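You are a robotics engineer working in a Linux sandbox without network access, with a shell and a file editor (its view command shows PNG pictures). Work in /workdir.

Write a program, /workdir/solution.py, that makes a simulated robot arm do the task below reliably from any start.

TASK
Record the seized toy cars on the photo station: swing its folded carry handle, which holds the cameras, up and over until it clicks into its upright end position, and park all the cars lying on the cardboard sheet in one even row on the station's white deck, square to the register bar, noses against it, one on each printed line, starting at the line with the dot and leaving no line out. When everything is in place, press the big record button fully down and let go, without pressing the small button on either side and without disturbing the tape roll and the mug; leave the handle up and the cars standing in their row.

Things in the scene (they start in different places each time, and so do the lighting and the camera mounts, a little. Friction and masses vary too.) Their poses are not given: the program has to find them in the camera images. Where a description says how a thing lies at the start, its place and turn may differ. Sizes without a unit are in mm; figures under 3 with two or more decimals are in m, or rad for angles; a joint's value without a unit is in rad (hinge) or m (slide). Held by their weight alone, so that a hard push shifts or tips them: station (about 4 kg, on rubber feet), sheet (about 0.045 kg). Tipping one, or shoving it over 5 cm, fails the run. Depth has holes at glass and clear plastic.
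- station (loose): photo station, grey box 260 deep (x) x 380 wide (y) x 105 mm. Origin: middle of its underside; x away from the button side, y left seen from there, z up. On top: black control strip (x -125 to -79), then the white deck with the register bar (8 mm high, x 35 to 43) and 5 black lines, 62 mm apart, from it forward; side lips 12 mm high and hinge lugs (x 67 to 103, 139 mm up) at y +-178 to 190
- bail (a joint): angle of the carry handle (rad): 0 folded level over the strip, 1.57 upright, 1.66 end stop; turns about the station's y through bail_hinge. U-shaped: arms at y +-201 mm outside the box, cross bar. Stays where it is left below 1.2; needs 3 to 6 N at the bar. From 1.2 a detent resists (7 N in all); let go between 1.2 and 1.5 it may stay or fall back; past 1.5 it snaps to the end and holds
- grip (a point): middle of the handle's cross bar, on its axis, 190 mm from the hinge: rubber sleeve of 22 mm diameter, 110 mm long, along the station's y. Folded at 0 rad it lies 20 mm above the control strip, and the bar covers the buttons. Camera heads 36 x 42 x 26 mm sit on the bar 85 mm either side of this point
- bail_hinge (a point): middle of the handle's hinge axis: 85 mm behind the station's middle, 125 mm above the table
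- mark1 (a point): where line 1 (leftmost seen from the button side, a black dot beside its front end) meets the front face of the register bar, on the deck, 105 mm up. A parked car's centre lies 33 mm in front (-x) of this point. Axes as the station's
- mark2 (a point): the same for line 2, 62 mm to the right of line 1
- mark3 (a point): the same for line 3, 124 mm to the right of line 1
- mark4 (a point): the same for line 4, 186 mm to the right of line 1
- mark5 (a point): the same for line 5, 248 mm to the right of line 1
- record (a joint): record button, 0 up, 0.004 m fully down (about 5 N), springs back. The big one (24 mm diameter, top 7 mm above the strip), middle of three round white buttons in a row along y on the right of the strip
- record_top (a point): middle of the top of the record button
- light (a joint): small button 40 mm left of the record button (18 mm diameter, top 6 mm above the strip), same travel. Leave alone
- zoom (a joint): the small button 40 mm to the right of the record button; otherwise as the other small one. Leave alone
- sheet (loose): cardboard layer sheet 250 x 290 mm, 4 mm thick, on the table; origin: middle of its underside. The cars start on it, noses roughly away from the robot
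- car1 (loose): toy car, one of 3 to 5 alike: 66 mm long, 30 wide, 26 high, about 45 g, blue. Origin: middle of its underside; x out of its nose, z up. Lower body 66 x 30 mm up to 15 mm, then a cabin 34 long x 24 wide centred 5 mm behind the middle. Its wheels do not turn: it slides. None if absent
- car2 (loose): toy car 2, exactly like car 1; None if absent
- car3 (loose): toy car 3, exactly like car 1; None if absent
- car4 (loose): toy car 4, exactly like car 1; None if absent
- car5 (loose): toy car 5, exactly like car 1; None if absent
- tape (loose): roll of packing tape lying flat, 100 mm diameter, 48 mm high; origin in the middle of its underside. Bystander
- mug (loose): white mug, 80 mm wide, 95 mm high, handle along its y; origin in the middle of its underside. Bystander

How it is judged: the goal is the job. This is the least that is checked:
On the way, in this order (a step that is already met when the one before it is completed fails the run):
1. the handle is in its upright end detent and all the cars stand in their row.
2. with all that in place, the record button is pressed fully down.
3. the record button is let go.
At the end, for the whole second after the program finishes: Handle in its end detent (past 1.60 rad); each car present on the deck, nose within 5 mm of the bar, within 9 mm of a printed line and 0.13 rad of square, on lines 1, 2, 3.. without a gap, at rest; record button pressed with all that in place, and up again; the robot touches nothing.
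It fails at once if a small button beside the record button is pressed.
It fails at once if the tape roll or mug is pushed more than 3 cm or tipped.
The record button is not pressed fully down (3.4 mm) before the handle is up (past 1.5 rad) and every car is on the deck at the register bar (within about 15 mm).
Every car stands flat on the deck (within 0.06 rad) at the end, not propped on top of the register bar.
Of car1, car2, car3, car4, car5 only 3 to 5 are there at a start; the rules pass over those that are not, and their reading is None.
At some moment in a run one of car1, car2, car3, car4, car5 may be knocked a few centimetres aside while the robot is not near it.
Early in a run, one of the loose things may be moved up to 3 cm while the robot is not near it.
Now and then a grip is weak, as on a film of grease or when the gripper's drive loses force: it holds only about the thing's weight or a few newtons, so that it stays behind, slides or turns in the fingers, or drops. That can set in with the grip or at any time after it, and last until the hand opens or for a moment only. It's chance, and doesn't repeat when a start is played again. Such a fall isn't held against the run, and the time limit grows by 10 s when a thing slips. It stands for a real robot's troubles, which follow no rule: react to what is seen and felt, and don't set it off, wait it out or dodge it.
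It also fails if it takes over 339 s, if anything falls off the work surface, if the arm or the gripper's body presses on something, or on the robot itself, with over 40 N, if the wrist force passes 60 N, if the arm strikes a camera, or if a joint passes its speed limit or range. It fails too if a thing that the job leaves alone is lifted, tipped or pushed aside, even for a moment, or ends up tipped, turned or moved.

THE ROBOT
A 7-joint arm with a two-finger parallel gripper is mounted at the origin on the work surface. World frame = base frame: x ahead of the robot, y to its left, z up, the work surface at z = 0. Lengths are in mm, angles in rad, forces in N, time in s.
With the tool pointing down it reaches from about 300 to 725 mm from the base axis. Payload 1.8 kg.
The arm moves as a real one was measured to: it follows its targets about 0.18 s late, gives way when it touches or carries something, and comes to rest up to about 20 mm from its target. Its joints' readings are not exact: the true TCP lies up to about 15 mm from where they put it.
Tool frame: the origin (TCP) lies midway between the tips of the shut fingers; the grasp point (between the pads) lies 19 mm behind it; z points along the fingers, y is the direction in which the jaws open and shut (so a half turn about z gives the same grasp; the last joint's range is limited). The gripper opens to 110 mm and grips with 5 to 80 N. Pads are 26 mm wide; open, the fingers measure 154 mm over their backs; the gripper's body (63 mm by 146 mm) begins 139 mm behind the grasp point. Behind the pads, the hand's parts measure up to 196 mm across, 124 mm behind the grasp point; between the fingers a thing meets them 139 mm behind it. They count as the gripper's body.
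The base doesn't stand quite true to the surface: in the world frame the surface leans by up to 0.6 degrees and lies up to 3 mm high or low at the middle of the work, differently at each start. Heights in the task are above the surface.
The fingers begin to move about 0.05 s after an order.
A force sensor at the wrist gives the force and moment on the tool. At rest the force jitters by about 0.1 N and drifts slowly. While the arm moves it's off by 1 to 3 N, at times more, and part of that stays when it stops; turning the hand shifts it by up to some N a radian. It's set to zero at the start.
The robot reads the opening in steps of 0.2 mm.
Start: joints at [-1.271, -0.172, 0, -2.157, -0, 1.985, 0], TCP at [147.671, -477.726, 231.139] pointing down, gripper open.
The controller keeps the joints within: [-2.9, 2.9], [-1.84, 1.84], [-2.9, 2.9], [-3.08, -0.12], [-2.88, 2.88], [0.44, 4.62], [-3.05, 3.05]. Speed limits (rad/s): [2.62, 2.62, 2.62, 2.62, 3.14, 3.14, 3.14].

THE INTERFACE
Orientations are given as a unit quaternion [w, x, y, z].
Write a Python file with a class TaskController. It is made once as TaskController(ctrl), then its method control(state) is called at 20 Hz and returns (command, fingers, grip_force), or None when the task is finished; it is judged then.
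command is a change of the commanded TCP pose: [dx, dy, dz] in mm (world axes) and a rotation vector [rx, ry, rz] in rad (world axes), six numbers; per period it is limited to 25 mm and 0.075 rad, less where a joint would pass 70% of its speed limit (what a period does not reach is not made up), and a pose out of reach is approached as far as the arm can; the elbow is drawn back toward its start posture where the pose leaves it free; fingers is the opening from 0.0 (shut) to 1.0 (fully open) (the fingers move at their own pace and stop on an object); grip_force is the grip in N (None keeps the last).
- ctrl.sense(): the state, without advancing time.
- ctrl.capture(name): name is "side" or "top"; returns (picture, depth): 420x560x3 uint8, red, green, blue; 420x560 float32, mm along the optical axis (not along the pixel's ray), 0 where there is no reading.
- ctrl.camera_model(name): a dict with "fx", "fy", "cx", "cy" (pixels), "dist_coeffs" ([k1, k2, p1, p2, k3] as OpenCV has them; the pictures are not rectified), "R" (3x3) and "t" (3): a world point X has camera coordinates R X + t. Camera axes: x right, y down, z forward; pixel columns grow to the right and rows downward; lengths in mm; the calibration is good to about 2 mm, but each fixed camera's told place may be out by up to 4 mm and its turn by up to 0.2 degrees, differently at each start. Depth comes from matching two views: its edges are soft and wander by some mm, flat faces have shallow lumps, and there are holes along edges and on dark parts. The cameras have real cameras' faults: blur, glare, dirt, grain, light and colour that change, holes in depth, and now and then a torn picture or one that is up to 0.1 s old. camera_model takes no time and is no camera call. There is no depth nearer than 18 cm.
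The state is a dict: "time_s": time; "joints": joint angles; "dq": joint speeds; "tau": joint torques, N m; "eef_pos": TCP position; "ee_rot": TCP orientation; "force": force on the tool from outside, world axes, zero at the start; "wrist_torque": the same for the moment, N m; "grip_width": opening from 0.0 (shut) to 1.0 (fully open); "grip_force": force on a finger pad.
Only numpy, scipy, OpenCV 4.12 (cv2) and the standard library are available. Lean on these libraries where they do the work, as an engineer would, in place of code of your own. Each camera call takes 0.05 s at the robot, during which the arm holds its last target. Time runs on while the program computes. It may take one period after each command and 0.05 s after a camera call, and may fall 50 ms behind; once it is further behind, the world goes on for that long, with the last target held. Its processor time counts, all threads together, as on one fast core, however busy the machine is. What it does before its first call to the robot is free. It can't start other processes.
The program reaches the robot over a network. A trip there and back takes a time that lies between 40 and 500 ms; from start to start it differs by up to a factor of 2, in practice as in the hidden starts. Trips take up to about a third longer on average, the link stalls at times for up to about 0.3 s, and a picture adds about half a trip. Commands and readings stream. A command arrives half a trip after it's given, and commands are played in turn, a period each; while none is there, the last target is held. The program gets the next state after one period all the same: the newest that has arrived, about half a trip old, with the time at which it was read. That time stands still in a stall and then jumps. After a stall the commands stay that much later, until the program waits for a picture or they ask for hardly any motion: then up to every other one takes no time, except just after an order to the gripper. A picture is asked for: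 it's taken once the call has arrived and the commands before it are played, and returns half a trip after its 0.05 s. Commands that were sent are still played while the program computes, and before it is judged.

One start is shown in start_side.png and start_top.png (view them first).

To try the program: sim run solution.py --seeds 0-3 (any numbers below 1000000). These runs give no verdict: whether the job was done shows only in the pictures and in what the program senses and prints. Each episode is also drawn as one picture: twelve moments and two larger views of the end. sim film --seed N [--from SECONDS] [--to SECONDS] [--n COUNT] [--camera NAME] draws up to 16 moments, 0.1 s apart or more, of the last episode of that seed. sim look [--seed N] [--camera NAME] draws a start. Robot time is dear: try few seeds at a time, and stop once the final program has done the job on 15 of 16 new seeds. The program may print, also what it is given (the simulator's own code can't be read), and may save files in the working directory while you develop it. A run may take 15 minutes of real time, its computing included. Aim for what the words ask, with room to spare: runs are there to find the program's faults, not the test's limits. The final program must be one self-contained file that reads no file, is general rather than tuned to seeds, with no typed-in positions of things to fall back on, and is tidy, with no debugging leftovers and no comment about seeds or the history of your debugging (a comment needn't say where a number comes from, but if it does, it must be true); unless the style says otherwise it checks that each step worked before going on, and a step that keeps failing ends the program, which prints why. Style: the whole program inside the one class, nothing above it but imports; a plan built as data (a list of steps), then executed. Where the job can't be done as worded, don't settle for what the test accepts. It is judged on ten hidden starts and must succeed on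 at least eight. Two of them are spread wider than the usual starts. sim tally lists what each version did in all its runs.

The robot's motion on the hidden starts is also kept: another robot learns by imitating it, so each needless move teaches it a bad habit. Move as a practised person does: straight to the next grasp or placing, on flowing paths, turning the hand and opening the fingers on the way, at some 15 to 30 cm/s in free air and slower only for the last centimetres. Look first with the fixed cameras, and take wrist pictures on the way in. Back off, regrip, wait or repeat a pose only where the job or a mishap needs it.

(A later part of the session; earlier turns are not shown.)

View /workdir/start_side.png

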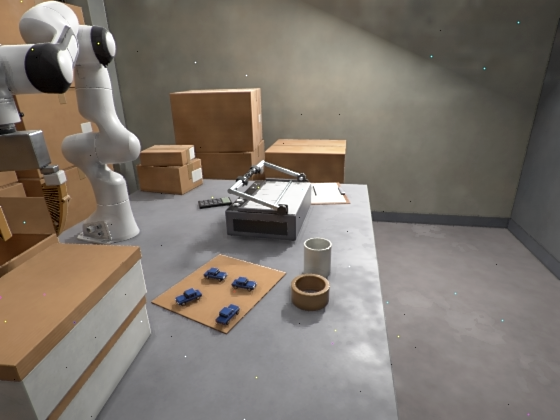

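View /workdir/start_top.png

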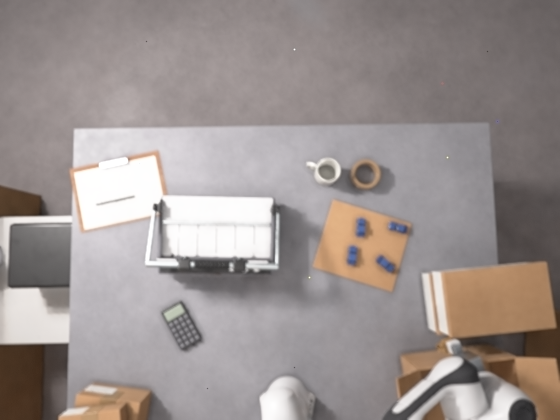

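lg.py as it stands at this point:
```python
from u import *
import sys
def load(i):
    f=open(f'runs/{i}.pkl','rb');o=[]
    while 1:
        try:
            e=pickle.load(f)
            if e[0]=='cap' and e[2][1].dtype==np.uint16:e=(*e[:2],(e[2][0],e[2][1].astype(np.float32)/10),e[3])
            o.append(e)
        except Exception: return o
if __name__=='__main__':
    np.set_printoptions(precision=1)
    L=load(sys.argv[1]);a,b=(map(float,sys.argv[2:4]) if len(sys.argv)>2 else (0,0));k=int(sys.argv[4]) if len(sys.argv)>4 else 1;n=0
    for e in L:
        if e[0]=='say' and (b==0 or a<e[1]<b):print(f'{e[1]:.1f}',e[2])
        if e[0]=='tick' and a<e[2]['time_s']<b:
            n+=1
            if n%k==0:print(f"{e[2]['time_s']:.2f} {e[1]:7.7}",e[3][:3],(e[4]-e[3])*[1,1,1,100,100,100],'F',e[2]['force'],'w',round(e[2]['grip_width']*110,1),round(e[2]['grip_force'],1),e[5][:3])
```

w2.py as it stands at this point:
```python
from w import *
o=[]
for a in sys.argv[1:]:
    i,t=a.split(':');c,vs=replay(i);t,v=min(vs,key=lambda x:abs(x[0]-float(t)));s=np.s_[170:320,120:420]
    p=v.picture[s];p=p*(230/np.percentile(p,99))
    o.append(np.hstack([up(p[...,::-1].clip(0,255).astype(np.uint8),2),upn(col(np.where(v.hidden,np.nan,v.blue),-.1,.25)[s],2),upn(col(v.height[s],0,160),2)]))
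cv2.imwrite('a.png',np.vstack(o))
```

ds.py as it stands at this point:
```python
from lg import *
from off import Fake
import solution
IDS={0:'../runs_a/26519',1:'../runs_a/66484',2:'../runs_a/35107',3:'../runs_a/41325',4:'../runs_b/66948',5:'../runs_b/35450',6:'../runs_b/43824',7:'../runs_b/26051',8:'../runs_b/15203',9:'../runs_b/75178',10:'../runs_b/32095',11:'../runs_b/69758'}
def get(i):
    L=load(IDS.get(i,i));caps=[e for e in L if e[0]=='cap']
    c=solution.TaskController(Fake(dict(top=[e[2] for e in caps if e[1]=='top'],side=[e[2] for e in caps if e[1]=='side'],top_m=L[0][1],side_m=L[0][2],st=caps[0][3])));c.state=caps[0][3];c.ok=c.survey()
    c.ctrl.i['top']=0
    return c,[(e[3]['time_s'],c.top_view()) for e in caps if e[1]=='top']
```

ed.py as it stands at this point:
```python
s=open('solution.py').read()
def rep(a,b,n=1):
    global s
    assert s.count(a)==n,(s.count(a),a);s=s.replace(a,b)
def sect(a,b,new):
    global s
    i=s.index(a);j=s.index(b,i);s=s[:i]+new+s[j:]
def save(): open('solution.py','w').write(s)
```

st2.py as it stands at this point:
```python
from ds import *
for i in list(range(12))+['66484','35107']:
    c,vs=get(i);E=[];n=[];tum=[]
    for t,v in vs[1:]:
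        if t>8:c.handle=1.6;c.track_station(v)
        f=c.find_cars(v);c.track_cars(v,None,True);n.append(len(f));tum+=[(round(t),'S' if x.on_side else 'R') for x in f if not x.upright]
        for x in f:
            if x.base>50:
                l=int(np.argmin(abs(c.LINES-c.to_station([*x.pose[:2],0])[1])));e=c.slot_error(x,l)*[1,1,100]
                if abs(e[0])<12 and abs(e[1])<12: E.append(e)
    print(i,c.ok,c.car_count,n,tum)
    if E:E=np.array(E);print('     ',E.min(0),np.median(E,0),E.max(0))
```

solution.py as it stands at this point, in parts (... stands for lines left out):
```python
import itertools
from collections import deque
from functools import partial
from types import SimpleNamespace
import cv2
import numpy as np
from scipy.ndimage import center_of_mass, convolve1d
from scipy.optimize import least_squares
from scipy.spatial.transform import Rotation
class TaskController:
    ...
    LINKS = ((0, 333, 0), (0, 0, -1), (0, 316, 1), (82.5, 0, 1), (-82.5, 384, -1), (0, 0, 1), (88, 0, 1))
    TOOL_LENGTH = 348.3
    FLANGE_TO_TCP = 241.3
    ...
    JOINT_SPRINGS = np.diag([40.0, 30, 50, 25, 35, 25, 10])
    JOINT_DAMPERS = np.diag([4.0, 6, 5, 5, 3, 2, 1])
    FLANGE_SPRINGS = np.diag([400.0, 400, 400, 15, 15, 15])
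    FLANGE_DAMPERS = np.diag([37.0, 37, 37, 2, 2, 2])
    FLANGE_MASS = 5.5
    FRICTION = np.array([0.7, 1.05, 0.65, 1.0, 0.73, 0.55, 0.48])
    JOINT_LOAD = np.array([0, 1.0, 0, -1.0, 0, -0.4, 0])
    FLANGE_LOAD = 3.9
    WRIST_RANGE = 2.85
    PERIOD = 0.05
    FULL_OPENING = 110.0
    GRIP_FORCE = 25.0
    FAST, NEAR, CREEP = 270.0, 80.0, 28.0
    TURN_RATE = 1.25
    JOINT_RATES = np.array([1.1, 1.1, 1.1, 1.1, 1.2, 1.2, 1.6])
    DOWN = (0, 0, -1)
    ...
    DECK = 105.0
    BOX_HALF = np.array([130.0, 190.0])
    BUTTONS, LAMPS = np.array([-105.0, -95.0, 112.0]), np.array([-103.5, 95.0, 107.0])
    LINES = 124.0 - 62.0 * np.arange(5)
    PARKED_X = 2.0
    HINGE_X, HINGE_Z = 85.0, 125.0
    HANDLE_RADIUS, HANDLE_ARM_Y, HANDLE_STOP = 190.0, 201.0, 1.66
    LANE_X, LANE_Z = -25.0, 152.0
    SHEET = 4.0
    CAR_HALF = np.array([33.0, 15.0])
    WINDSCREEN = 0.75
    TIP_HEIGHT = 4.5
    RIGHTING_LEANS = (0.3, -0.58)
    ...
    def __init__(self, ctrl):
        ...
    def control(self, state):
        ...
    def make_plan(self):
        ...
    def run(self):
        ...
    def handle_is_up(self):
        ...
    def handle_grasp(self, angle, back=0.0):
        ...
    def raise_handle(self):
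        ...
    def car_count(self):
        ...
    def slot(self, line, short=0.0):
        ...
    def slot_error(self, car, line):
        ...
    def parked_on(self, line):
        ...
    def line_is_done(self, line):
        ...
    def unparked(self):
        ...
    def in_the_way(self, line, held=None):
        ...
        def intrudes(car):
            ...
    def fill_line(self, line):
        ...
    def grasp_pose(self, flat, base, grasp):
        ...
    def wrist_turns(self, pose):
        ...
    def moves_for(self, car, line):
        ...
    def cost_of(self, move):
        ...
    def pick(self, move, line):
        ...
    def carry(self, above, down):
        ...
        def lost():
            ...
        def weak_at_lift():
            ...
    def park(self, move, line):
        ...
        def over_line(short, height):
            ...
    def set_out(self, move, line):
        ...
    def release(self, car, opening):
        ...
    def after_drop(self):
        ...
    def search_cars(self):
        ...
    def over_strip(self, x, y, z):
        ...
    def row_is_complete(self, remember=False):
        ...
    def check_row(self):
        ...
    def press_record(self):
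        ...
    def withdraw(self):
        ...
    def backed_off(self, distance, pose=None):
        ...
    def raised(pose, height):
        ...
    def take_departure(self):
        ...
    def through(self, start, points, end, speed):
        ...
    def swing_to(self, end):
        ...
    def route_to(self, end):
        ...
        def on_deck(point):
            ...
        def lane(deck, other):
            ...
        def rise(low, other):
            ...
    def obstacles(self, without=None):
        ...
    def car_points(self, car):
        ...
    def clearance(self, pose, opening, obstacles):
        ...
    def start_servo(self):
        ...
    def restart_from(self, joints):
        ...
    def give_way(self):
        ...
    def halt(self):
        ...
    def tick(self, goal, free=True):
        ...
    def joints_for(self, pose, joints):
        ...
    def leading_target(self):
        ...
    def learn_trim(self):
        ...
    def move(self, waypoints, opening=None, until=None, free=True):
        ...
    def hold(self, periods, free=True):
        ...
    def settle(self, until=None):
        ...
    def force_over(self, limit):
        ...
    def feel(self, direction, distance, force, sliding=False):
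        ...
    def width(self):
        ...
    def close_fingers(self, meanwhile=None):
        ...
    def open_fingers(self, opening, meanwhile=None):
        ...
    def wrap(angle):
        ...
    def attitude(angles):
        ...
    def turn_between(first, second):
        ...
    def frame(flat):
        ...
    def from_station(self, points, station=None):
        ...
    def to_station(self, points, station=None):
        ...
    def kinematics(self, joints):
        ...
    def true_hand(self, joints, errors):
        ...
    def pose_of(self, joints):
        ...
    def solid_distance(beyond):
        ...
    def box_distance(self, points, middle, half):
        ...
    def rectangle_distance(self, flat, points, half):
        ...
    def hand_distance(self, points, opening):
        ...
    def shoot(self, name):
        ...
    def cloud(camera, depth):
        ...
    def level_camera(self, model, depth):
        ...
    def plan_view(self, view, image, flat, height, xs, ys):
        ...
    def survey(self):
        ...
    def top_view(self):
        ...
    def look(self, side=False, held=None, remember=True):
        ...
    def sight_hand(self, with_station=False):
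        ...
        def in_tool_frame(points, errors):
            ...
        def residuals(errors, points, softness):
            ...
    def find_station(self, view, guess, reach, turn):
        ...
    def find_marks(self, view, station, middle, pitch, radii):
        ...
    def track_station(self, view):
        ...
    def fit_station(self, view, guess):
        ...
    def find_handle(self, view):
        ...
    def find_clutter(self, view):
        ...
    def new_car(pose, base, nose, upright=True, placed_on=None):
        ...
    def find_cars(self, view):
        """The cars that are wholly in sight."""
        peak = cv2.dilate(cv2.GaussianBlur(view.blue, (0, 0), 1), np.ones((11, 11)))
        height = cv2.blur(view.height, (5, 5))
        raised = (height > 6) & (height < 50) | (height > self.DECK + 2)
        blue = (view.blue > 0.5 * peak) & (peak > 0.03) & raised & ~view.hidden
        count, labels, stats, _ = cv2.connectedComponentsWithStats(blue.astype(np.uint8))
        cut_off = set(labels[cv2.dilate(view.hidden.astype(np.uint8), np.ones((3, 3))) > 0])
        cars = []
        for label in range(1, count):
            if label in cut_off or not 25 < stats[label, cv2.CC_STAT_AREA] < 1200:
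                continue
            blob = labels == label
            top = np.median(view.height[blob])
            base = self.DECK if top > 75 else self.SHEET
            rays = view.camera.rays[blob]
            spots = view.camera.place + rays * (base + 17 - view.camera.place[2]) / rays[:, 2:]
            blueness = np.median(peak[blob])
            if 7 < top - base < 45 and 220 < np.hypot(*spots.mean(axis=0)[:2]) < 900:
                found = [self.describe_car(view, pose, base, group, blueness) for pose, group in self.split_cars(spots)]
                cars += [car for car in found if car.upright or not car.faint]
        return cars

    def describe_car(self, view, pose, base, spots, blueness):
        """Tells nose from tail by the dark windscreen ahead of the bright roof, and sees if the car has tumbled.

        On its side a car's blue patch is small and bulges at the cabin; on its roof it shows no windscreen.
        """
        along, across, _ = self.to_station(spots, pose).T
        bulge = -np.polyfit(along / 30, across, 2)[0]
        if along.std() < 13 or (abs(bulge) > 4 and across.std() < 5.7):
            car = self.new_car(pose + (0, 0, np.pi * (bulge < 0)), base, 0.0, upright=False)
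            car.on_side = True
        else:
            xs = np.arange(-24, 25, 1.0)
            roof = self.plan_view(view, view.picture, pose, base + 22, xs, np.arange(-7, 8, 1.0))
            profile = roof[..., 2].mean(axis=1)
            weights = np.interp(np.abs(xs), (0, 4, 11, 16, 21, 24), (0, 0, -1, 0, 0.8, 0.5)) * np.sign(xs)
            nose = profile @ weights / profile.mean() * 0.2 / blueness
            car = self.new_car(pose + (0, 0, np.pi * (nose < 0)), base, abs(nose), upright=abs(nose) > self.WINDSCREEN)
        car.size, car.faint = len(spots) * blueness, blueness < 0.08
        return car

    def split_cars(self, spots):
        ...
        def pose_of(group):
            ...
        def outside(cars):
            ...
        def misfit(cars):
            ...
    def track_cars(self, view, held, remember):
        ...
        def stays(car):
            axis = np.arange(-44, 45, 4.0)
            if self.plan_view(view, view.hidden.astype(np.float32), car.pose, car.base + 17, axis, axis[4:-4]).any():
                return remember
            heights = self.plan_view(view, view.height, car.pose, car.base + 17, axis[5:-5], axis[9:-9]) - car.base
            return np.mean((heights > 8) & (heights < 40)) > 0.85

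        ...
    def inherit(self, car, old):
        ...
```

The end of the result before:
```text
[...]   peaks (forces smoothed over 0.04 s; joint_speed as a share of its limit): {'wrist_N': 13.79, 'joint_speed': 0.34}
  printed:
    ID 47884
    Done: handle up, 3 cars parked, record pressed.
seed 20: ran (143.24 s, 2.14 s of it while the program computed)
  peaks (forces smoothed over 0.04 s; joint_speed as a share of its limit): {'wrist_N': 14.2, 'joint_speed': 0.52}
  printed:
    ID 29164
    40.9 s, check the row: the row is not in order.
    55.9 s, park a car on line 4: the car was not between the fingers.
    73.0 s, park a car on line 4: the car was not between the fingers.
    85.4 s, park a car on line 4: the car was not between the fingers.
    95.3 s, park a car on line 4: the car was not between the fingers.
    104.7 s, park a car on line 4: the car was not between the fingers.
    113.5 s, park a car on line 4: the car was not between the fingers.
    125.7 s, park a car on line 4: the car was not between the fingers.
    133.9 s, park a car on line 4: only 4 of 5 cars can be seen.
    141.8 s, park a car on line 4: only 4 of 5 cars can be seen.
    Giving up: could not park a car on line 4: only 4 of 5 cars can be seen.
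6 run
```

```bash
cd /workdir && python3 lg.py 29164 | cut -c1-250 | head -50; python3 lg.py 48484 | cut -c1-200 | awk '$1>30'; python3 w2.py 29164:0 29164:11 29164:40.9 29164:56; ls pics | tail -8
```

View /workdir/a.png

```text
1.0 survey [535. 127.   0.] 0.09751927562462838 lag 6 [ 507.3 -220.9   48. ]n2.2 [ 423.  -330.9  113.4]n2.1 [ 354.3 -234.6  104.2]n2.5
5.0 sight [-11.7   5.4  -0.4  -0.9   2.4  -1.7] [  1.3   0.3   0.1  -1.4  29.9 -11.3  -4.4  -5.8  -2.2   1.2] [534.5 103.8   0.6]
7.2 closed 19.2 24.91922362223704 [-3.2 -0.5 -1.8  0.1 -0.1 -0.9] [10.   3.2 -5.7]
11.3 look [534.5 103.8   0.6] 1.62 False bias -1.5 [ 507.  -220.3   45. ]n2.1 [ 423.  -330.5  113.1]n2.2 [ 353.8 -234.1  103.3]n2.3
11.3 pick [ 507.  -220.3    8.5   44.8    0.     0. ] (0, 0, 0) 54 True 100.0
14.7 sight [3.  0.7 1.8 0.3 0.1 0.1] [  5.   -1.8   3.    0.5  28.4 -16.5   0.3  -4.   -4.9   1.5] [534.5 103.8   0.6]
16.5 look [536.5 106.    0.4] 1.62 True bias -1.5 [ 507.  -220.3   45. ]n2.1 [ 356.9 -485.3 -177.2]n1.1 [ 423.  -330.5  113.1]n2.2
16.5 closed 27.6 25.00007674098015 [-0.4  1.  -1.1  0.  -0.3  0.2] [-0.8 -0.5  2.7]
20.7 feel [1. 0. 0.] True [  1.8 124.5 111.3] [-4.4 -0.8  1.8] 27.6
20.7 feel [ 0  0 -1] True [  1.8 124.5 111.3] [-4.4 -0.8  1.8] 27.6
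21.2 look [535.9 105.9   0.4] 1.62 True bias -1.5 L1[0.6 0.1 0. ]n2.1 [ 423.5 -331.2  114.7]n2.2 [ 354.  -234.4  103.2]n2.0
21.2 pick [ 354.  -234.4    8.5  102.6    0.     0. ] (0, 0, 0) 54 True 63.9
25.1 look [536.2 106.    0.4] 1.62 True bias -2.9 [ 354.  -234.4  103.2]n2.0 L1[-0.3 -1.8  0.9]n1.9 [ 422.4 -330.5  113.4]n2.2
25.1 closed 27.6 24.992691725492477 [-1.5  0.  -1.9 -0.1 -0.3  0.4] [ 0.2 -0.9 -0.6]
29.0 feel [1. 0. 0.] True [  1.6  64.1 112.1] [-3.3 -0.2  1.6] 27.6
29.0 feel [ 0  0 -1] True [  1.6  64.1 112.1] [-3.3 -0.2  1.6] 27.6
29.5 look [537.  106.    0.4] 1.62 True bias -2.9 L2[-0.8 -0.   0. ]n2.0 [ 422.9 -330.8  113.8]n2.1 L1[-1.  -1.8  0.9]n1.9
29.5 pick [ 422.9 -330.8    8.5  113.2    0.     0. ] (0, 0, 0) 54 True 50.0
33.7 look [536.2 105.9   0.4] 1.62 True bias -3.2 [ 422.9 -330.8  113.8]n2.1 L2[ 0.5 -0.6 -1.2]n1.6 L1[-0.2 -2.  -0.5]n1.8
33.7 closed 27.6 25.000637099146843 [-1.3  1.  -0.9 -0.  -0.3  0. ] [-0.6 -0.3  3.9]
37.9 feel [1. 0. 0.] True [  3.5   3.2 111.7] [-4.9  0.2  2.9] 27.6
37.9 feel [ 0  0 -1] True [  3.5   3.2 111.7] [-4.9  0.2  2.9] 27.6
38.4 look [536.2 105.9   0.4] 1.62 True bias -3.2 L3[-0. -0.  0.]n2.1 L2[ 0.5 -0.6 -1.2]n1.6 L1[-0.2 -2.  -0.5]n1.8
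40.6 look [536.2 105.9   0.4] 1.62 True bias -2.7 L2[ 0.4 -0.7  2.1]n1.4 L1[ 0.  -1.9  0.5]n1.7 L3[ 1.2  1.  -1.2]n1.7 [ 372.  -486.1  358.2]n2.2
40.9 look [536.2 105.9   0.4] 1.62 True bias -2.7 L2[ 0.4 -0.7  0.3]n1.4 L1[-0.7 -2.1 -0.9]n1.6 L3[ 1.1  1.1 -2.4]n1.6 [ 349.9 -484.2    5.1]n0.8
40.9 pick [ 350.1 -485.9   12.6  -84.5  -17.1    0. ] (-1.5707963267948966, -0.3, 0) 88 False -7.2
44.9 sight [ 0.2  0.8 -0.2  0.5 -0.1 -0.1] [  5.5  -1.    2.4  -1.3  25.8 -12.9  -1.9  -3.9  -4.5   2. ] [536.2 105.9   0.4]
46.7 look [536.9 106.1   0.5] 1.62 True bias -2.7 [ 349.9 -484.2    5.1]n0.8 L2[-0.4 -0.4 -1.6]n1.4 L1[-1.1 -2.2 -0.2]n1.6 L3[ 0.4  1.3 -3.1]n1.5
47.1 closed 0.5 0.0 [0.6 2.2 1.5 0.2 0.1 0.2] [-0.1  0.1 -0.4]
50.6 look [536.4 106.1   0.5] 1.62 True bias -2.7 L2[ 0.3 -0.7  0.4]n1.3 L1[-0.5 -2.1  0.3]n1.6 L3[ 0.8  1.3 -0.2]n1.5
50.9 look [536.  105.9   0.3] 1.62 True bias -2.7 L2[ 0.1 -0.7 -1. ]n1.3 L1[-0.2 -2.   0.5]n1.6 L3[ 1.1  1.3 -1.3]n1.5
52.4 look [536.  105.9   0.3] 1.62 True bias -2.7 L2[-0.1 -0.5 -1.8]n1.4 L1[-0.5 -2.  -0.4]n1.7 L3[ 1.3  1.5 -0.7]n1.5
52.7 look [536.8 106.2   0.6] 1.62 True bias -2.7 L2[-0.1 -0.6 -1.5]n1.4 L1[-0.8 -2.3  0.1]n1.6 L3[ 0.4  1.2 -3.2]n1.5
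55.5 look [536.9 106.1   0.5] 1.62 True bias -2.7 L2[-0.4 -0.3 -1.5]n1.3 L3[ 0.   1.  -2.4]n1.5 L1[-1.1 -2.3 -0.7]n1.6
55.9 look [536.5 106.    0.5] 1.62 True bias -2.7 L2[ 0.4 -0.8  1.1]n1.3 L1[-0.6 -2.1  0.4]n1.6 L3[ 1.   1.2 -1.7]n1.4
57.2 look [536.2 105.9   0.4] 1.62 True bias -2.7 L2[-0.  -0.8 -0.4]n1.3 L1[-0.3 -2.  -0.6]n1.6 L3[ 0.8  1.5 -0.7]n1.4
57.5 look [536.2 105.9   0.3] 1.62 True bias -2.7 L2[-0.4 -0.3 -2.8]n1.3 L1[-0.4 -2.   0.4]n1.6 L3[ 0.9  1.4 -1.3]n1.4
60.4 look [536.2 105.9   0.3] 1.63 True bias -2.7 L2[ 0.3 -0.6 -2. ]n1.3 L1[-0.1 -1.8  0.9]n1.6 L3[ 0.9  1.4 -1.3]n1.4
60.7 look [536.3 106.    0.3] 1.62 True bias -2.7 L2[-0.1 -0.7 -0.9]n1.4 L1[-0.8 -2.2 -0.5]n1.6 L3[ 1.   1.4 -0.7]n1.5
63.6 look [536.6 106.    0.4] 1.62 True bias -2.7 L2[ 0.1 -0.6  0.5]n1.3 L1[-0.7 -2.   0.4]n1.6 L3[ 0.7  1.3 -0.8]n1.4 [ 366.3 -484.5  359.7]n1.1
63.6 pick [ 366.3 -486.3   12.6   89.2   17.1    0. ] (1.5707963267948966, 0.3, 0) 88 False -3.2
68.1 look [536.9 106.2   0.5] 1.62 True bias -2.7 [ 366.3 -484.5  359.7]n1.1 L2[-0.3 -0.4 -1.7]n1.3 L1[-1.  -2.3  0.2]n1.6 L3[ 0.5  1.1 -3. ]n1.4
68.5 closed 0.5 0.0 [-1.   0.9 -0.4 -0.1 -0.  -0.1] [ 0.1 -0.7  0. ]
72.7 look [536.8 106.2   0.5] 1.62 True bias -2.7 L2[-0.3 -0.4 -1.6]n1.3 L1[-1.  -2.2 -0.2]n1.6 L3[ 0.6  1.2 -2.5]n1.4
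73.0 look [536.6 106.1   0.5] 1.62 True bias -2.7 L2[ 0.1 -0.7  0.4]n1.3 L1[-0.7 -2.2  0.3]n1.5 L3[ 0.6  1.3 -0.2]n1.3 [ 361.8 -484.4    0.7]n1.2
73.0 pick [ 361.8 -486.2   12.6  -88.8  -17.1    0. ] (-1.5707963267948966, -0.3, 0) 88 False -6.8
76.2 look [536.6 106.    0.5] 1.62 True bias -2.7 [ 361.8 -484.4    0.7]n1.2 L2[ 0.2 -0.7  0.4]n1.3 L1[-0.6 -2.   0.4]n1.5 L3[ 0.9  1.2 -1.7]n1.3
76.6 closed 0.5 0.0 [-0.8  0.4  0.2 -0.1 -0.2 -0.1] [-0.1  0.1 -0.1]
80.1 look [536.  105.9   0.3] 1.62 True bias -2.7 L2[-0.2 -0.5 -2.4]n1.3 L1[-0.1 -2.   0.3]n1.5 L3[ 1.   1.4 -0.7]n1.4
80.4 look [536.7 106.1   0.5] 1.62 True bias -2.7 L2[-0.  -0.4 -1.7]n1.3 L1[-0.7 -2.2  0.3]n1.5 L3[ 0.8  1.1 -1.7]n1.3
32.5 look [540.5 177.9  -3.4] 1.62 True bias 0.1 [ 503.9 -377.6 -151.9]n1.9 L1[-0.4  0.8 -2.3]n1.6 L2[-0.5  1.9  0.7]n1.6
32.5 closed 27.6 25.000564120709896 [-1.2  0.9 -0.3  0.  -0.1 -0.1] [-0.3  0.7  4. ]
36.7 feel [ 1. -0.  0.] True [ -2.6  -0.2 109.1] [-3.4  0.   0.4] 27.6
36.8 feel [ 0  0 -1] True [ -2.6  -0.3 108.5] [-4.7  0.3  2.4] 27.6
37.2 look [540.5 177.9  -3.4] 1.62 True bias 0.1 L3[ 0. -0.  0.]n1.9 L1[-0.4  0.8 -2.3]n1.6 L2[-0.5  1.9  0.7]n1.6
39.2 look [540.5 177.9  -3.4] 1.62 True bias 0.5 L2[-60.9   7.2  -2.6]n1.8 L3[0.9 1.  0.7]n1.8 L1[-0.2  0.6 -1.8]n1.7
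39.4 look [540.5 177.9  -3.4] 1.63 True bias 0.5 L2[-60.9   7.2  -2.6]n1.8 L3[ 0.8  1.1 -0.2]n1.8 L1[-0.2  0.8 -2.3]n1.7
39.4 pick [484.  249.  109.5  -3.4   0.    0. ] (0, 0, 0) 54 True 14.3
41.7 look [540.4 177.8  -3.4] 1.63 True bias 0.5 L2[-60.8   7.3  -2.6]n1.8 L3[ 0.8  1.2 -0.2]n1.8 L1[-0.2  0.9 -2.3]n1.7
41.7 closed 27.6 24.996914193034172 [-0.4  0.4 -0.8  0.  -0.2  0.1] [-0.2  0.2  1. ]
43.8 feel [ 1. -0.  0.] True [ -3.9  62.1 109.7] [-2.6  0.4  0.3] 27.6
43.9 feel [ 0  0 -1] True [ -3.9  62.  109.3] [-3.8 -0.   2.3] 27.6
44.2 look [540.5 177.8  -3.4] 1.63 True bias 0.5 L2[-0.  0.  0.]n1.8 L3[ 0.8  1.2 -0.2]n1.8 L1[-0.2  0.9 -2.3]n1.7
46.4 look [540.5 177.8  -3.4] 1.62 True bias 1.1 L3[ 0.5  1.4 -1.8]n1.8 L2[-0.1  1.4 -1.8]n1.9 L1[-0.1  0.7 -2.2]n1.8
48.7 look [540.5 177.8  -3.4] 1.62 True bias 1.1 L3[ 0.7  1.4 -1.2]n1.8 L1[-0.1  0.6 -2.3]n1.7 L2[-0.1  1.3 -1.5]n1.9
49.6 feel [ 0  0 -1] True [-104.4  -96.1  106. ] [-2.5 -0.5  8.9] 6.0
51.5 look [540.5 177.8  -3.4] 1.63 True bias 1.1 L2[-0.1  1.3 -2.3]n1.9 L3[ 0.6  1.8 -2. ]n1.7 L1[-0.1  0.7 -2.2]n1.8
film_41_15.png
film_41_16.png
film_41_17.png
film_41_18.png
film_41_19.png
film_41_20.png
part_0_2.png
part_1_13.png
```

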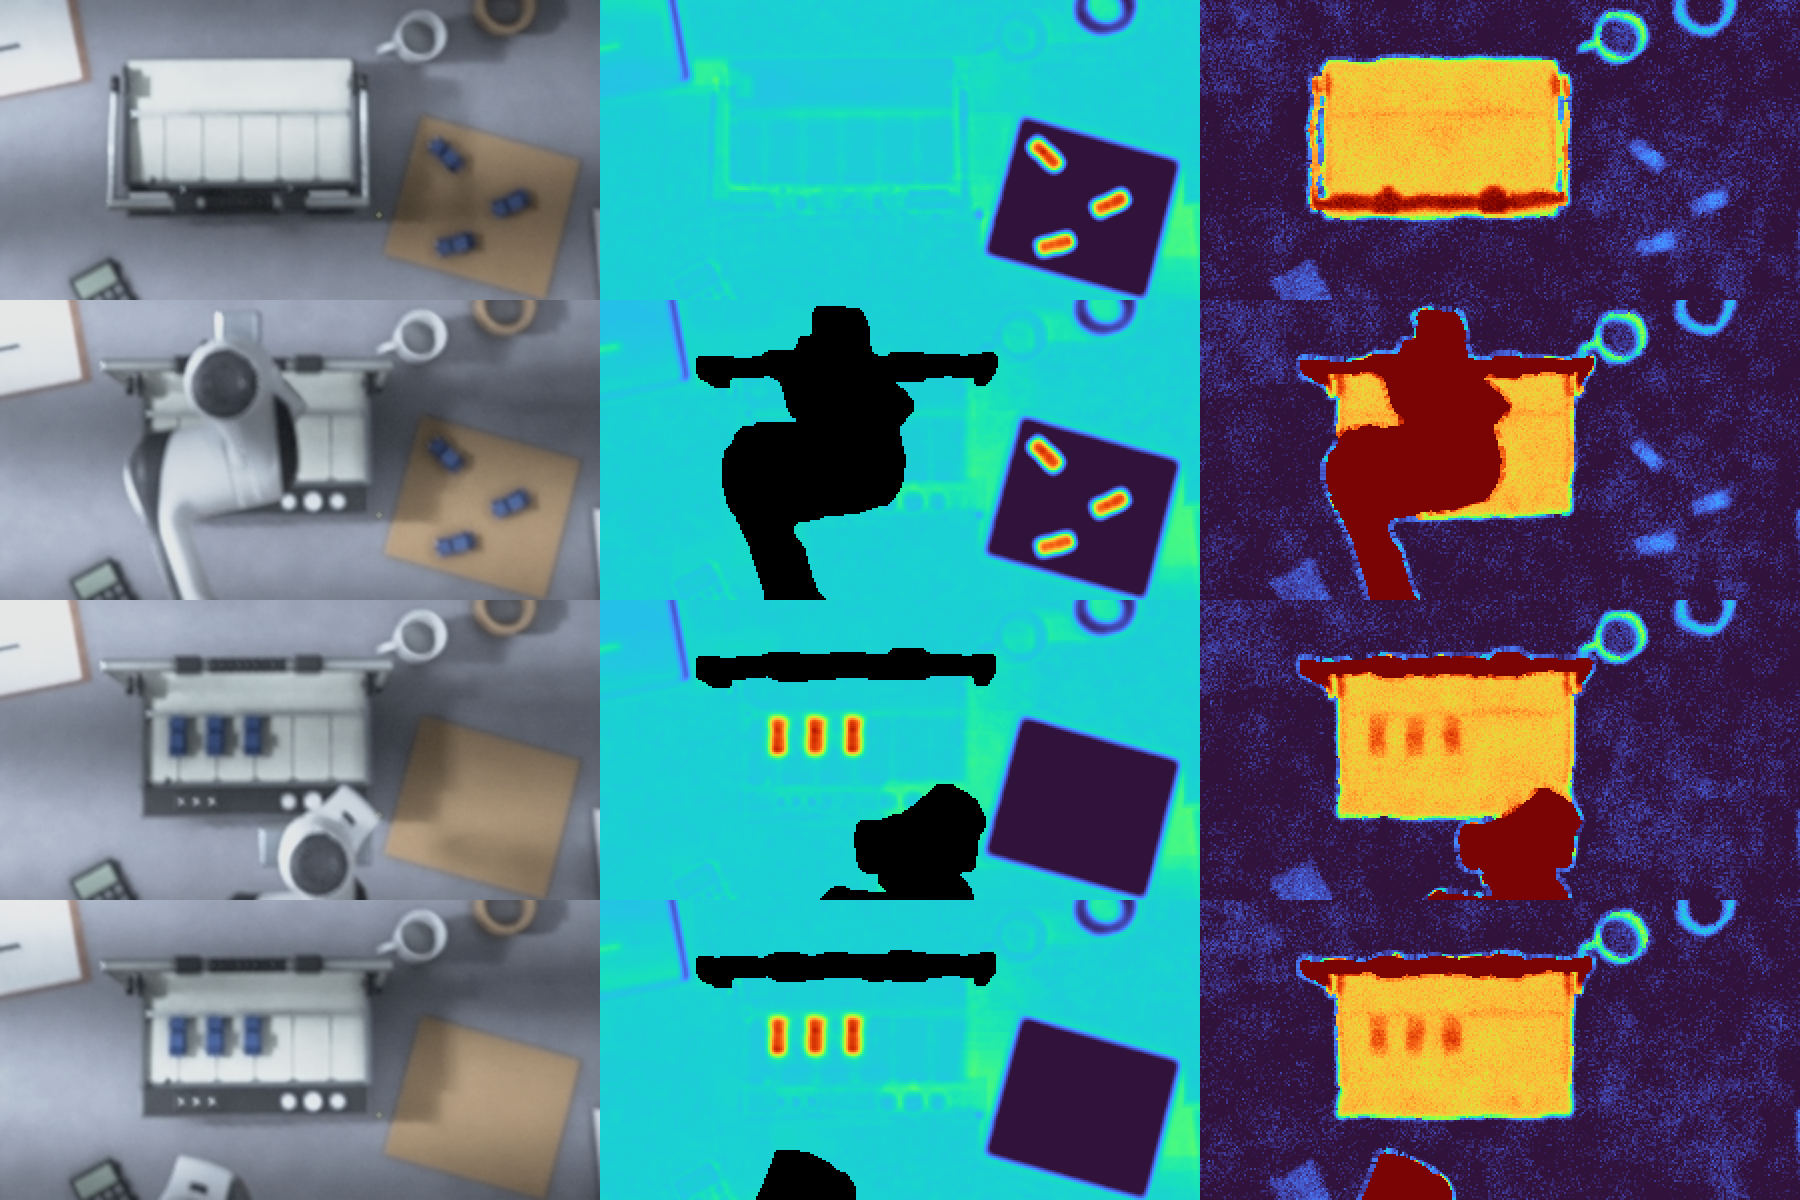

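```bash
cd /workdir && cp runs/*.pkl runs_c 2>/dev/null || (mkdir -p runs_c && cp runs/*.pkl runs_c/); cat > st4.py <<'E'
from ds import *
T=solution.TaskController;od=T.describe_car;R=[]
def d(s,view,pose,base,spots,bl):
    c=od(s,view,pose,base,spots,bl)
    xs,ys=np.arange(-48,49,4.),np.arange(-28,29,4.)
    h=s.plan_view(view,view.height,pose,base+17,xs,ys)-base;inner=h[6:-6,5:-5];side=h[6:-6][:,[0,-1]]
    R.append((cur,base,bl,c.upright,np.mean((inner>8)&(inner<40)),np.median(inner),np.median(side,0).max(),h.max(),len(spots),*pose[:2]));return c
T.describe_car=d
for i in list(range(12))+'29164 47447 82144 48484 39285 47884 30604 78599 14347 15203'.split():
    cur=int(i);c,vs=get(i)
    for t,v in vs:c.find_cars(v)
R=np.array(R);np.save('R',R)
S=R[R[:,2]>.1];print(len(S),np.percentile(S[:,2:9],[0,1,5,50,95,99,100],axis=0))
F=R[R[:,2]<=.1]
for k in np.unique(F[:,0]):
  for b in(4,105):
    G=F[(F[:,0]==k)&(F[:,1]==b)]
    if len(G):print(k,b,len(G),'\n',np.percentile(G[:,2:],[0,50,100],axis=0))
print(F[(F[:,0]==29164)&(F[:,3]==1)][:,2:])
E
python3 st4.py
```

```text
1063 [[  0.1    0.     0.72  12.81  -4.27  23.58  43.  ]
 [  0.1    0.     0.88  15.8   -2.88  24.87  90.62]
 [  0.13   1.     0.95  17.04  -1.81  26.1   98.  ]
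 [  0.19   1.     1.    19.68   0.46  29.16 113.  ]
 [  0.22   1.     1.    22.4    3.86  33.43 146.  ]
 [  0.23   1.     1.    23.58  21.02 146.26 157.38]
 [  0.24   1.     1.    25.21  73.16 396.09 174.  ]]
0.0 105 8 
 [[  0.07   1.     1.    18.45  -1.07  26.61 152.   555.54 243.1 ]
 [  0.08   1.     1.    20.63   0.07  28.33 160.5  562.79 309.6 ]
 [  0.1    1.     1.    21.56   1.73  29.43 165.   563.1  310.25]]
5.0 105 3 
 [[  0.03   0.     0.23   4.42   1.99  13.5   32.   608.07 -71.24]
 [  0.04   0.     0.23   4.66  22.15  32.6   48.   618.89 -71.24]
 [  0.04   1.     0.23   4.66  22.15  32.6   48.   618.89 -70.38]]
6.0 4 1 
 [[   0.03    0.      0.32    5.11   11.2    77.12   27.    782.12 -216.92]
 [   0.03    0.      0.32    5.11   11.2    77.12   27.    782.12 -216.92]
 [   0.03    0.      0.32    5.11   11.2    77.12   27.    782.12 -216.92]]
8.0 4 1 
 [[   0.04    0.      0.32    2.7    83.71  100.32   29.    405.83 -478.14]
 [   0.04    0.      0.32    2.7    83.71  100.32   29.    405.83 -478.14]
 [   0.04    0.      0.32    2.7    83.71  100.32   29.    405.83 -478.14]]
9.0 4 28 
 [[  0.03   0.     0.45   9.66   8.46  15.79  31.    56.84 345.77]
 [  0.04   0.     0.52  37.45 121.37 133.53  44.5   57.89 631.78]
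 [  0.04   0.     0.8   41.49 128.87 138.69  69.   235.58 652.94]]
9.0 105 2 
 [[  0.04   0.     0.34  42.37   3.96  55.8   27.   401.57 178.92]
 [  0.04   0.     0.34  42.37   3.96  55.8   27.   401.57 178.92]
 [  0.04   0.     0.34  42.37   3.96  55.8   27.   401.57 178.92]]
11.0 105 77 
 [[  0.03   0.     0.88  15.19  -1.55  24.78  65.   511.77 124.09]
 [  0.07   1.     1.    19.62   0.04  29.06 131.   530.94 307.83]
 [  0.1    1.     1.    24.53 213.7  260.46 143.   551.02 377.64]]
14347.0 4 5 
 [[  0.03   0.     0.49  34.45 115.43 121.77  28.    46.65 622.98]
 [  0.03   1.     0.52  38.54 116.66 122.53  29.    47.22 623.36]
 [  0.04   1.     0.54  40.54 117.2  124.41  33.    47.3  625.08]]
15203.0 4 5 
 [[   0.03    0.      0.23    0.9    73.89   97.13   26.    405.06 -479.16]
 [   0.04    0.      0.32    2.41   85.23  108.     29.    405.57 -478.15]
 [   0.04    0.      0.35    7.25  104.58  180.09   51.    649.    370.97]]
29164.0 4 46 
 [[   0.04    0.      0.26    5.47   97.31  106.62   34.    331.94 -489.29]
 [   0.04    0.      0.51   14.92  107.29  115.3    57.    363.75 -485.5 ]
 [   0.04    1.      0.6    20.85  112.3   135.31   95.    649.14  349.42]]
29164.0 105 7 
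 [[  0.03   0.     0.22   2.86  -3.89  10.98  27.   505.57 -78.07]
 [  0.04   0.     0.23   4.94  -0.73  13.16  31.   510.14 -77.1 ]
 [  0.04   1.     0.58  10.7    1.05  32.81  41.   627.02 316.06]]
48484.0 4 8 
 [[   0.06    1.      0.94   16.45   -1.66   26.12  104.    502.49 -378.24]
 [   0.09    1.      0.98   18.07   -0.14   28.08  110.    503.98 -377.3 ]
 [   0.09    1.      1.     19.67    1.39   32.37  111.    504.34 -377.  ]]
82144.0 4 2 
 [[   0.03    0.      0.18    9.8     4.1    73.6    40.    713.39 -223.68]
 [   0.03    0.      0.27   10.06    4.71   74.22   44.5   725.37 -222.03]
 [   0.04    0.      0.35   10.33    5.32   74.84   49.    737.36 -220.38]]
[[   0.04    1.      0.26    5.47  107.89  127.42   48.    649.14  349.42]
 [   0.04    1.      0.26    5.47  107.89  127.42   48.    649.14  349.42]
 [   0.04    1.      0.6    19.6   110.77  114.79   76.    356.95 -485.24]
 [   0.04    1.      0.48   18.97  111.74  123.14   95.    368.28 -485.33]
 [   0.04    1.      0.42   16.79  111.2   115.05   86.    371.95 -486.12]
 [   0.04    1.      0.58   13.25  101.    110.98   65.    349.95 -484.16]
 [   0.04    1.      0.51   14.33  108.37  111.53   90.    366.35 -484.46]
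 [   0.04    1.      0.54   20.2   112.3   115.82   88.    361.8  -484.42]
 [   0.04    1.      0.23    5.17   -1.41   13.49   41.    510.14  -77.1 ]
 [   0.04    1.      0.6    11.69  101.89  109.32   50.    345.72 -482.93]
 [   0.04    1.      0.48   18.9   108.7   119.03   86.    365.7  -485.86]
 [   0.04    1.      0.58   19.37  104.94  118.11   62.    347.26 -485.97]]
```

```bash
cd /workdir && cat > e6.py <<'E'
from ed import *
rep('''                found = [self.describe_car(view, pose, base, group, blueness) for pose, group in self.split_cars(spots)]
                cars += [car for car in found if car.upright or not car.faint]
        return cars
''','''                cars += [self.describe_car(view, pose, base, group, blueness) for pose, group in self.split_cars(spots)]
        return [car for car in cars
                if self.depth_support(view, car) > (0.85 if car.faint else 0.6) and not (car.faint and car.on_side)]

    def depth_support(self, view, car):
        """The share of the car's middle that the depth shows at a car's height."""
        heights = self.plan_view(view, view.height, car.pose, car.base + 17, np.arange(-24, 25, 4), np.arange(-8, 9, 4))
        return np.mean((heights > car.base + 8) & (heights < car.base + 40))
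''')
rep('''            heights = self.plan_view(view, view.height, car.pose, car.base + 17, axis[5:-5], axis[9:-9]) - car.base
            return np.mean((heights > 8) & (heights < 40)) > 0.85
''','''            return self.depth_support(view, car) > 0.85
''')
rep('''        along, across, _ = self.to_station(spots, pose).T
''','''        faint = blueness < 0.08
        along, across, _ = self.to_station(spots, pose).T
''')
rep('''            car = self.new_car(pose + (0, 0, np.pi * (nose < 0)), base, abs(nose), upright=abs(nose) > self.WINDSCREEN)
''','''            upright = faint or abs(nose) > self.WINDSCREEN
            car = self.new_car(pose + (0, 0, np.pi * (nose < 0)), base, abs(nose), upright)
''')
rep("len(spots) * blueness, blueness < 0.08","len(spots) * blueness, faint")
rep('''on its roof it shows no windscreen.
''','''on its roof it shows no windscreen.
        One that glare has made faint gets the benefit of the doubt.
''')
save()
E
python3 e6.py; awk 'length>120{print FILENAME": "FNR": "length}' solution.py; sed -i "s/\['66484','35107'\]/'29164 47447 82144 48484 39285 47884 30604 78599 14347 15203'.split()/" st2.py; python3 st2.py
```

```text
0 True 5 [5, 1, 4, 3, 3, 3, 2, 3, 2, 4, 2, 5, 5] []
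      [-0.8  -3.56 -2.34] [ 0.17 -1.85  1.45] [1.08 3.3  3.79]
1 True 4 [4, 1, 3, 1, 2, 2, 1, 3, 4, 3, 1, 4, 4] []
      [ 0.46 -2.89 -3.11] [ 1.17 -0.63 -0.81] [1.55 1.9  2.64]
2 True 3 [3, 0, 2, 1, 1, 1, 2, 2, 0, 3, 3] []
      [-0.79 -8.04 -6.27] [ 0.04 -0.72 -1.96] [1.17 2.67 3.75]
3 True 4 [4, 1, 3, 1, 2, 2, 1, 3, 1, 4, 4] []
      [-0.19 -5.26 -3.99] [ 0.47 -1.65 -1.68] [1.12 0.13 0.89]
4 True 4 [4, 0, 3, 1, 2, 3, 1, 3, 1, 4, 4] []
      [-0.49 -1.62 -1.93] [ 0.28 -1.43  0.59] [0.7  0.33 1.67]
5 True 5 [5, 2, 4, 1, 3, 3, 2, 3, 2, 4, 2, 5, 5] []
      [-1.55 -4.65 -3.17] [-0.19 -0.46 -0.74] [0.54 1.85 2.71]
6 True 4 [4, 1, 3, 2, 2, 2, 2, 1, 1, 1, 3, 0, 4, 4, 4, 0, 4, 0, 4, 4, 2, 2, 3, 3, 4, 2, 1, 4, 4] [(97, 'S'), (100, 'S'), (107, 'S'), (116, 'S'), (119, 'S'), (123, 'S')]
      [ -0.38  -2.61 -12.46] [ 0.62  0.16 -1.5 ] [1.71 7.2  1.85]
7 True 3 [3, 1, 2, 1, 1, 2, 0, 3, 3] []
      [-0.5  -2.41 -1.59] [-0.18 -1.03 -0.36] [ 0.   -0.07  0.74]
8 True 3 [3, 3, 3] []
9 True 4 [4, 1, 3, 3, 4, 3, 3, 2, 2, 2, 4, 3, 3, 2, 4, 3, 2, 2, 1, 2, 2, 3, 3, 2, 2, 3, 1] []
      [-1.97 -5.95 -4.74] [-0.86 -0.21  0.17] [1.65 5.74 4.81]
10 True 3 [3, 1, 2, 1, 1, 2, 0, 3, 3] []
      [ 0.31 -3.6  -1.77] [ 0.5  -0.67 -0.73] [0.8  0.34 0.83]
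11 True 5 [5, 2, 4, 2, 3, 5, 4, 4, 3, 3, 3, 3, 4, 2, 3, 2, 5, 2, 5, 3, 1, 4, 5, 1, 2, 4, 5, 2, 2, 4, 5, 4, 4, 4, 5, 2, 2, 1, 0, 5, 4, 4, 5, 5] []
      [-5.64 -6.1  -6.28] [ 0.14 -0.09 -1.95] [2.01 3.39 1.36]
29164 True 3 [3, 3, 0, 2, 2, 1, 2, 0, 3, 3, 3, 3, 3, 3, 3, 3, 3, 3, 3, 3, 3, 3, 3, 3, 3, 3, 3, 3, 3, 3, 3, 3, 3, 3, 3, 3, 3, 3, 3, 3, 3, 3, 3, 3] []
      [-1.1  -2.32 -3.61] [ 0.07 -0.67 -0.37] [1.29 1.54 2.09]
47447 True 3 [3, 3, 0, 2, 1, 1, 2, 0, 3, 3, 3] []
      [-1.19 -0.9  -2.88] [-0.41  0.22  0.42] [0.04 0.69 3.03]
82144 True 3 [3, 3, 0, 2, 1, 1, 2, 0, 3, 3, 3] []
      [-1.41 -0.85 -2.5 ] [-0.95  0.13  2.39] [-0.2   0.45  6.27]
48484 True 3 [3, 3, 0, 2, 2, 1, 2, 0, 3, 3, 0, 0, 3, 3, 3] []
      [-0.8   0.61 -2.34] [-0.07  1.07 -1.81] [0.92 1.85 0.72]
39285 True 3 [3, 3, 0, 2, 1, 1, 2, 0, 3, 3, 3] []
      [-0.94 -0.19 -2.95] [ 0.25  0.94 -0.84] [0.71 1.96 3.5 ]
47884 True 3 [3, 3, 0, 2, 1, 1, 2, 0, 3, 3, 3] []
      [-0.58 -5.96 -4.8 ] [ 0.03 -0.08 -0.85] [1.15 0.43 2.22]
30604 True 5 [5, 5, 1, 4, 1, 3, 2, 2, 4, 2, 4, 2, 5, 5] []
      [-1.26 -0.4  -1.52] [-0.31  0.65  1.46] [0.38 2.75 3.24]
78599 True 3 [3, 3, 0, 2, 1, 1, 2, 0, 3, 3, 3, 0, 2, 1, 1, 2, 0, 3, 3] []
      [-0.64 -2.2  -8.1 ] [ 0.05 -0.59 -0.07] [ 1.06 10.45  5.13]
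14347 True 5 [5, 5, 0, 4, 3, 3, 3, 2, 4, 2, 4, 2, 4, 4, 3, 3, 5, 5] []
      [-1.78 -0.91 -1.8 ] [ 0.62  1.02 -0.21] [1.56 1.8  2.93]
15203 True 3 [3, 3, 1, 2, 2, 1, 2, 0, 3, 3] []
      [-0.84 -2.8  -1.68] [-0.27  0.76 -0.6 ] [0.25 1.69 1.11]
```

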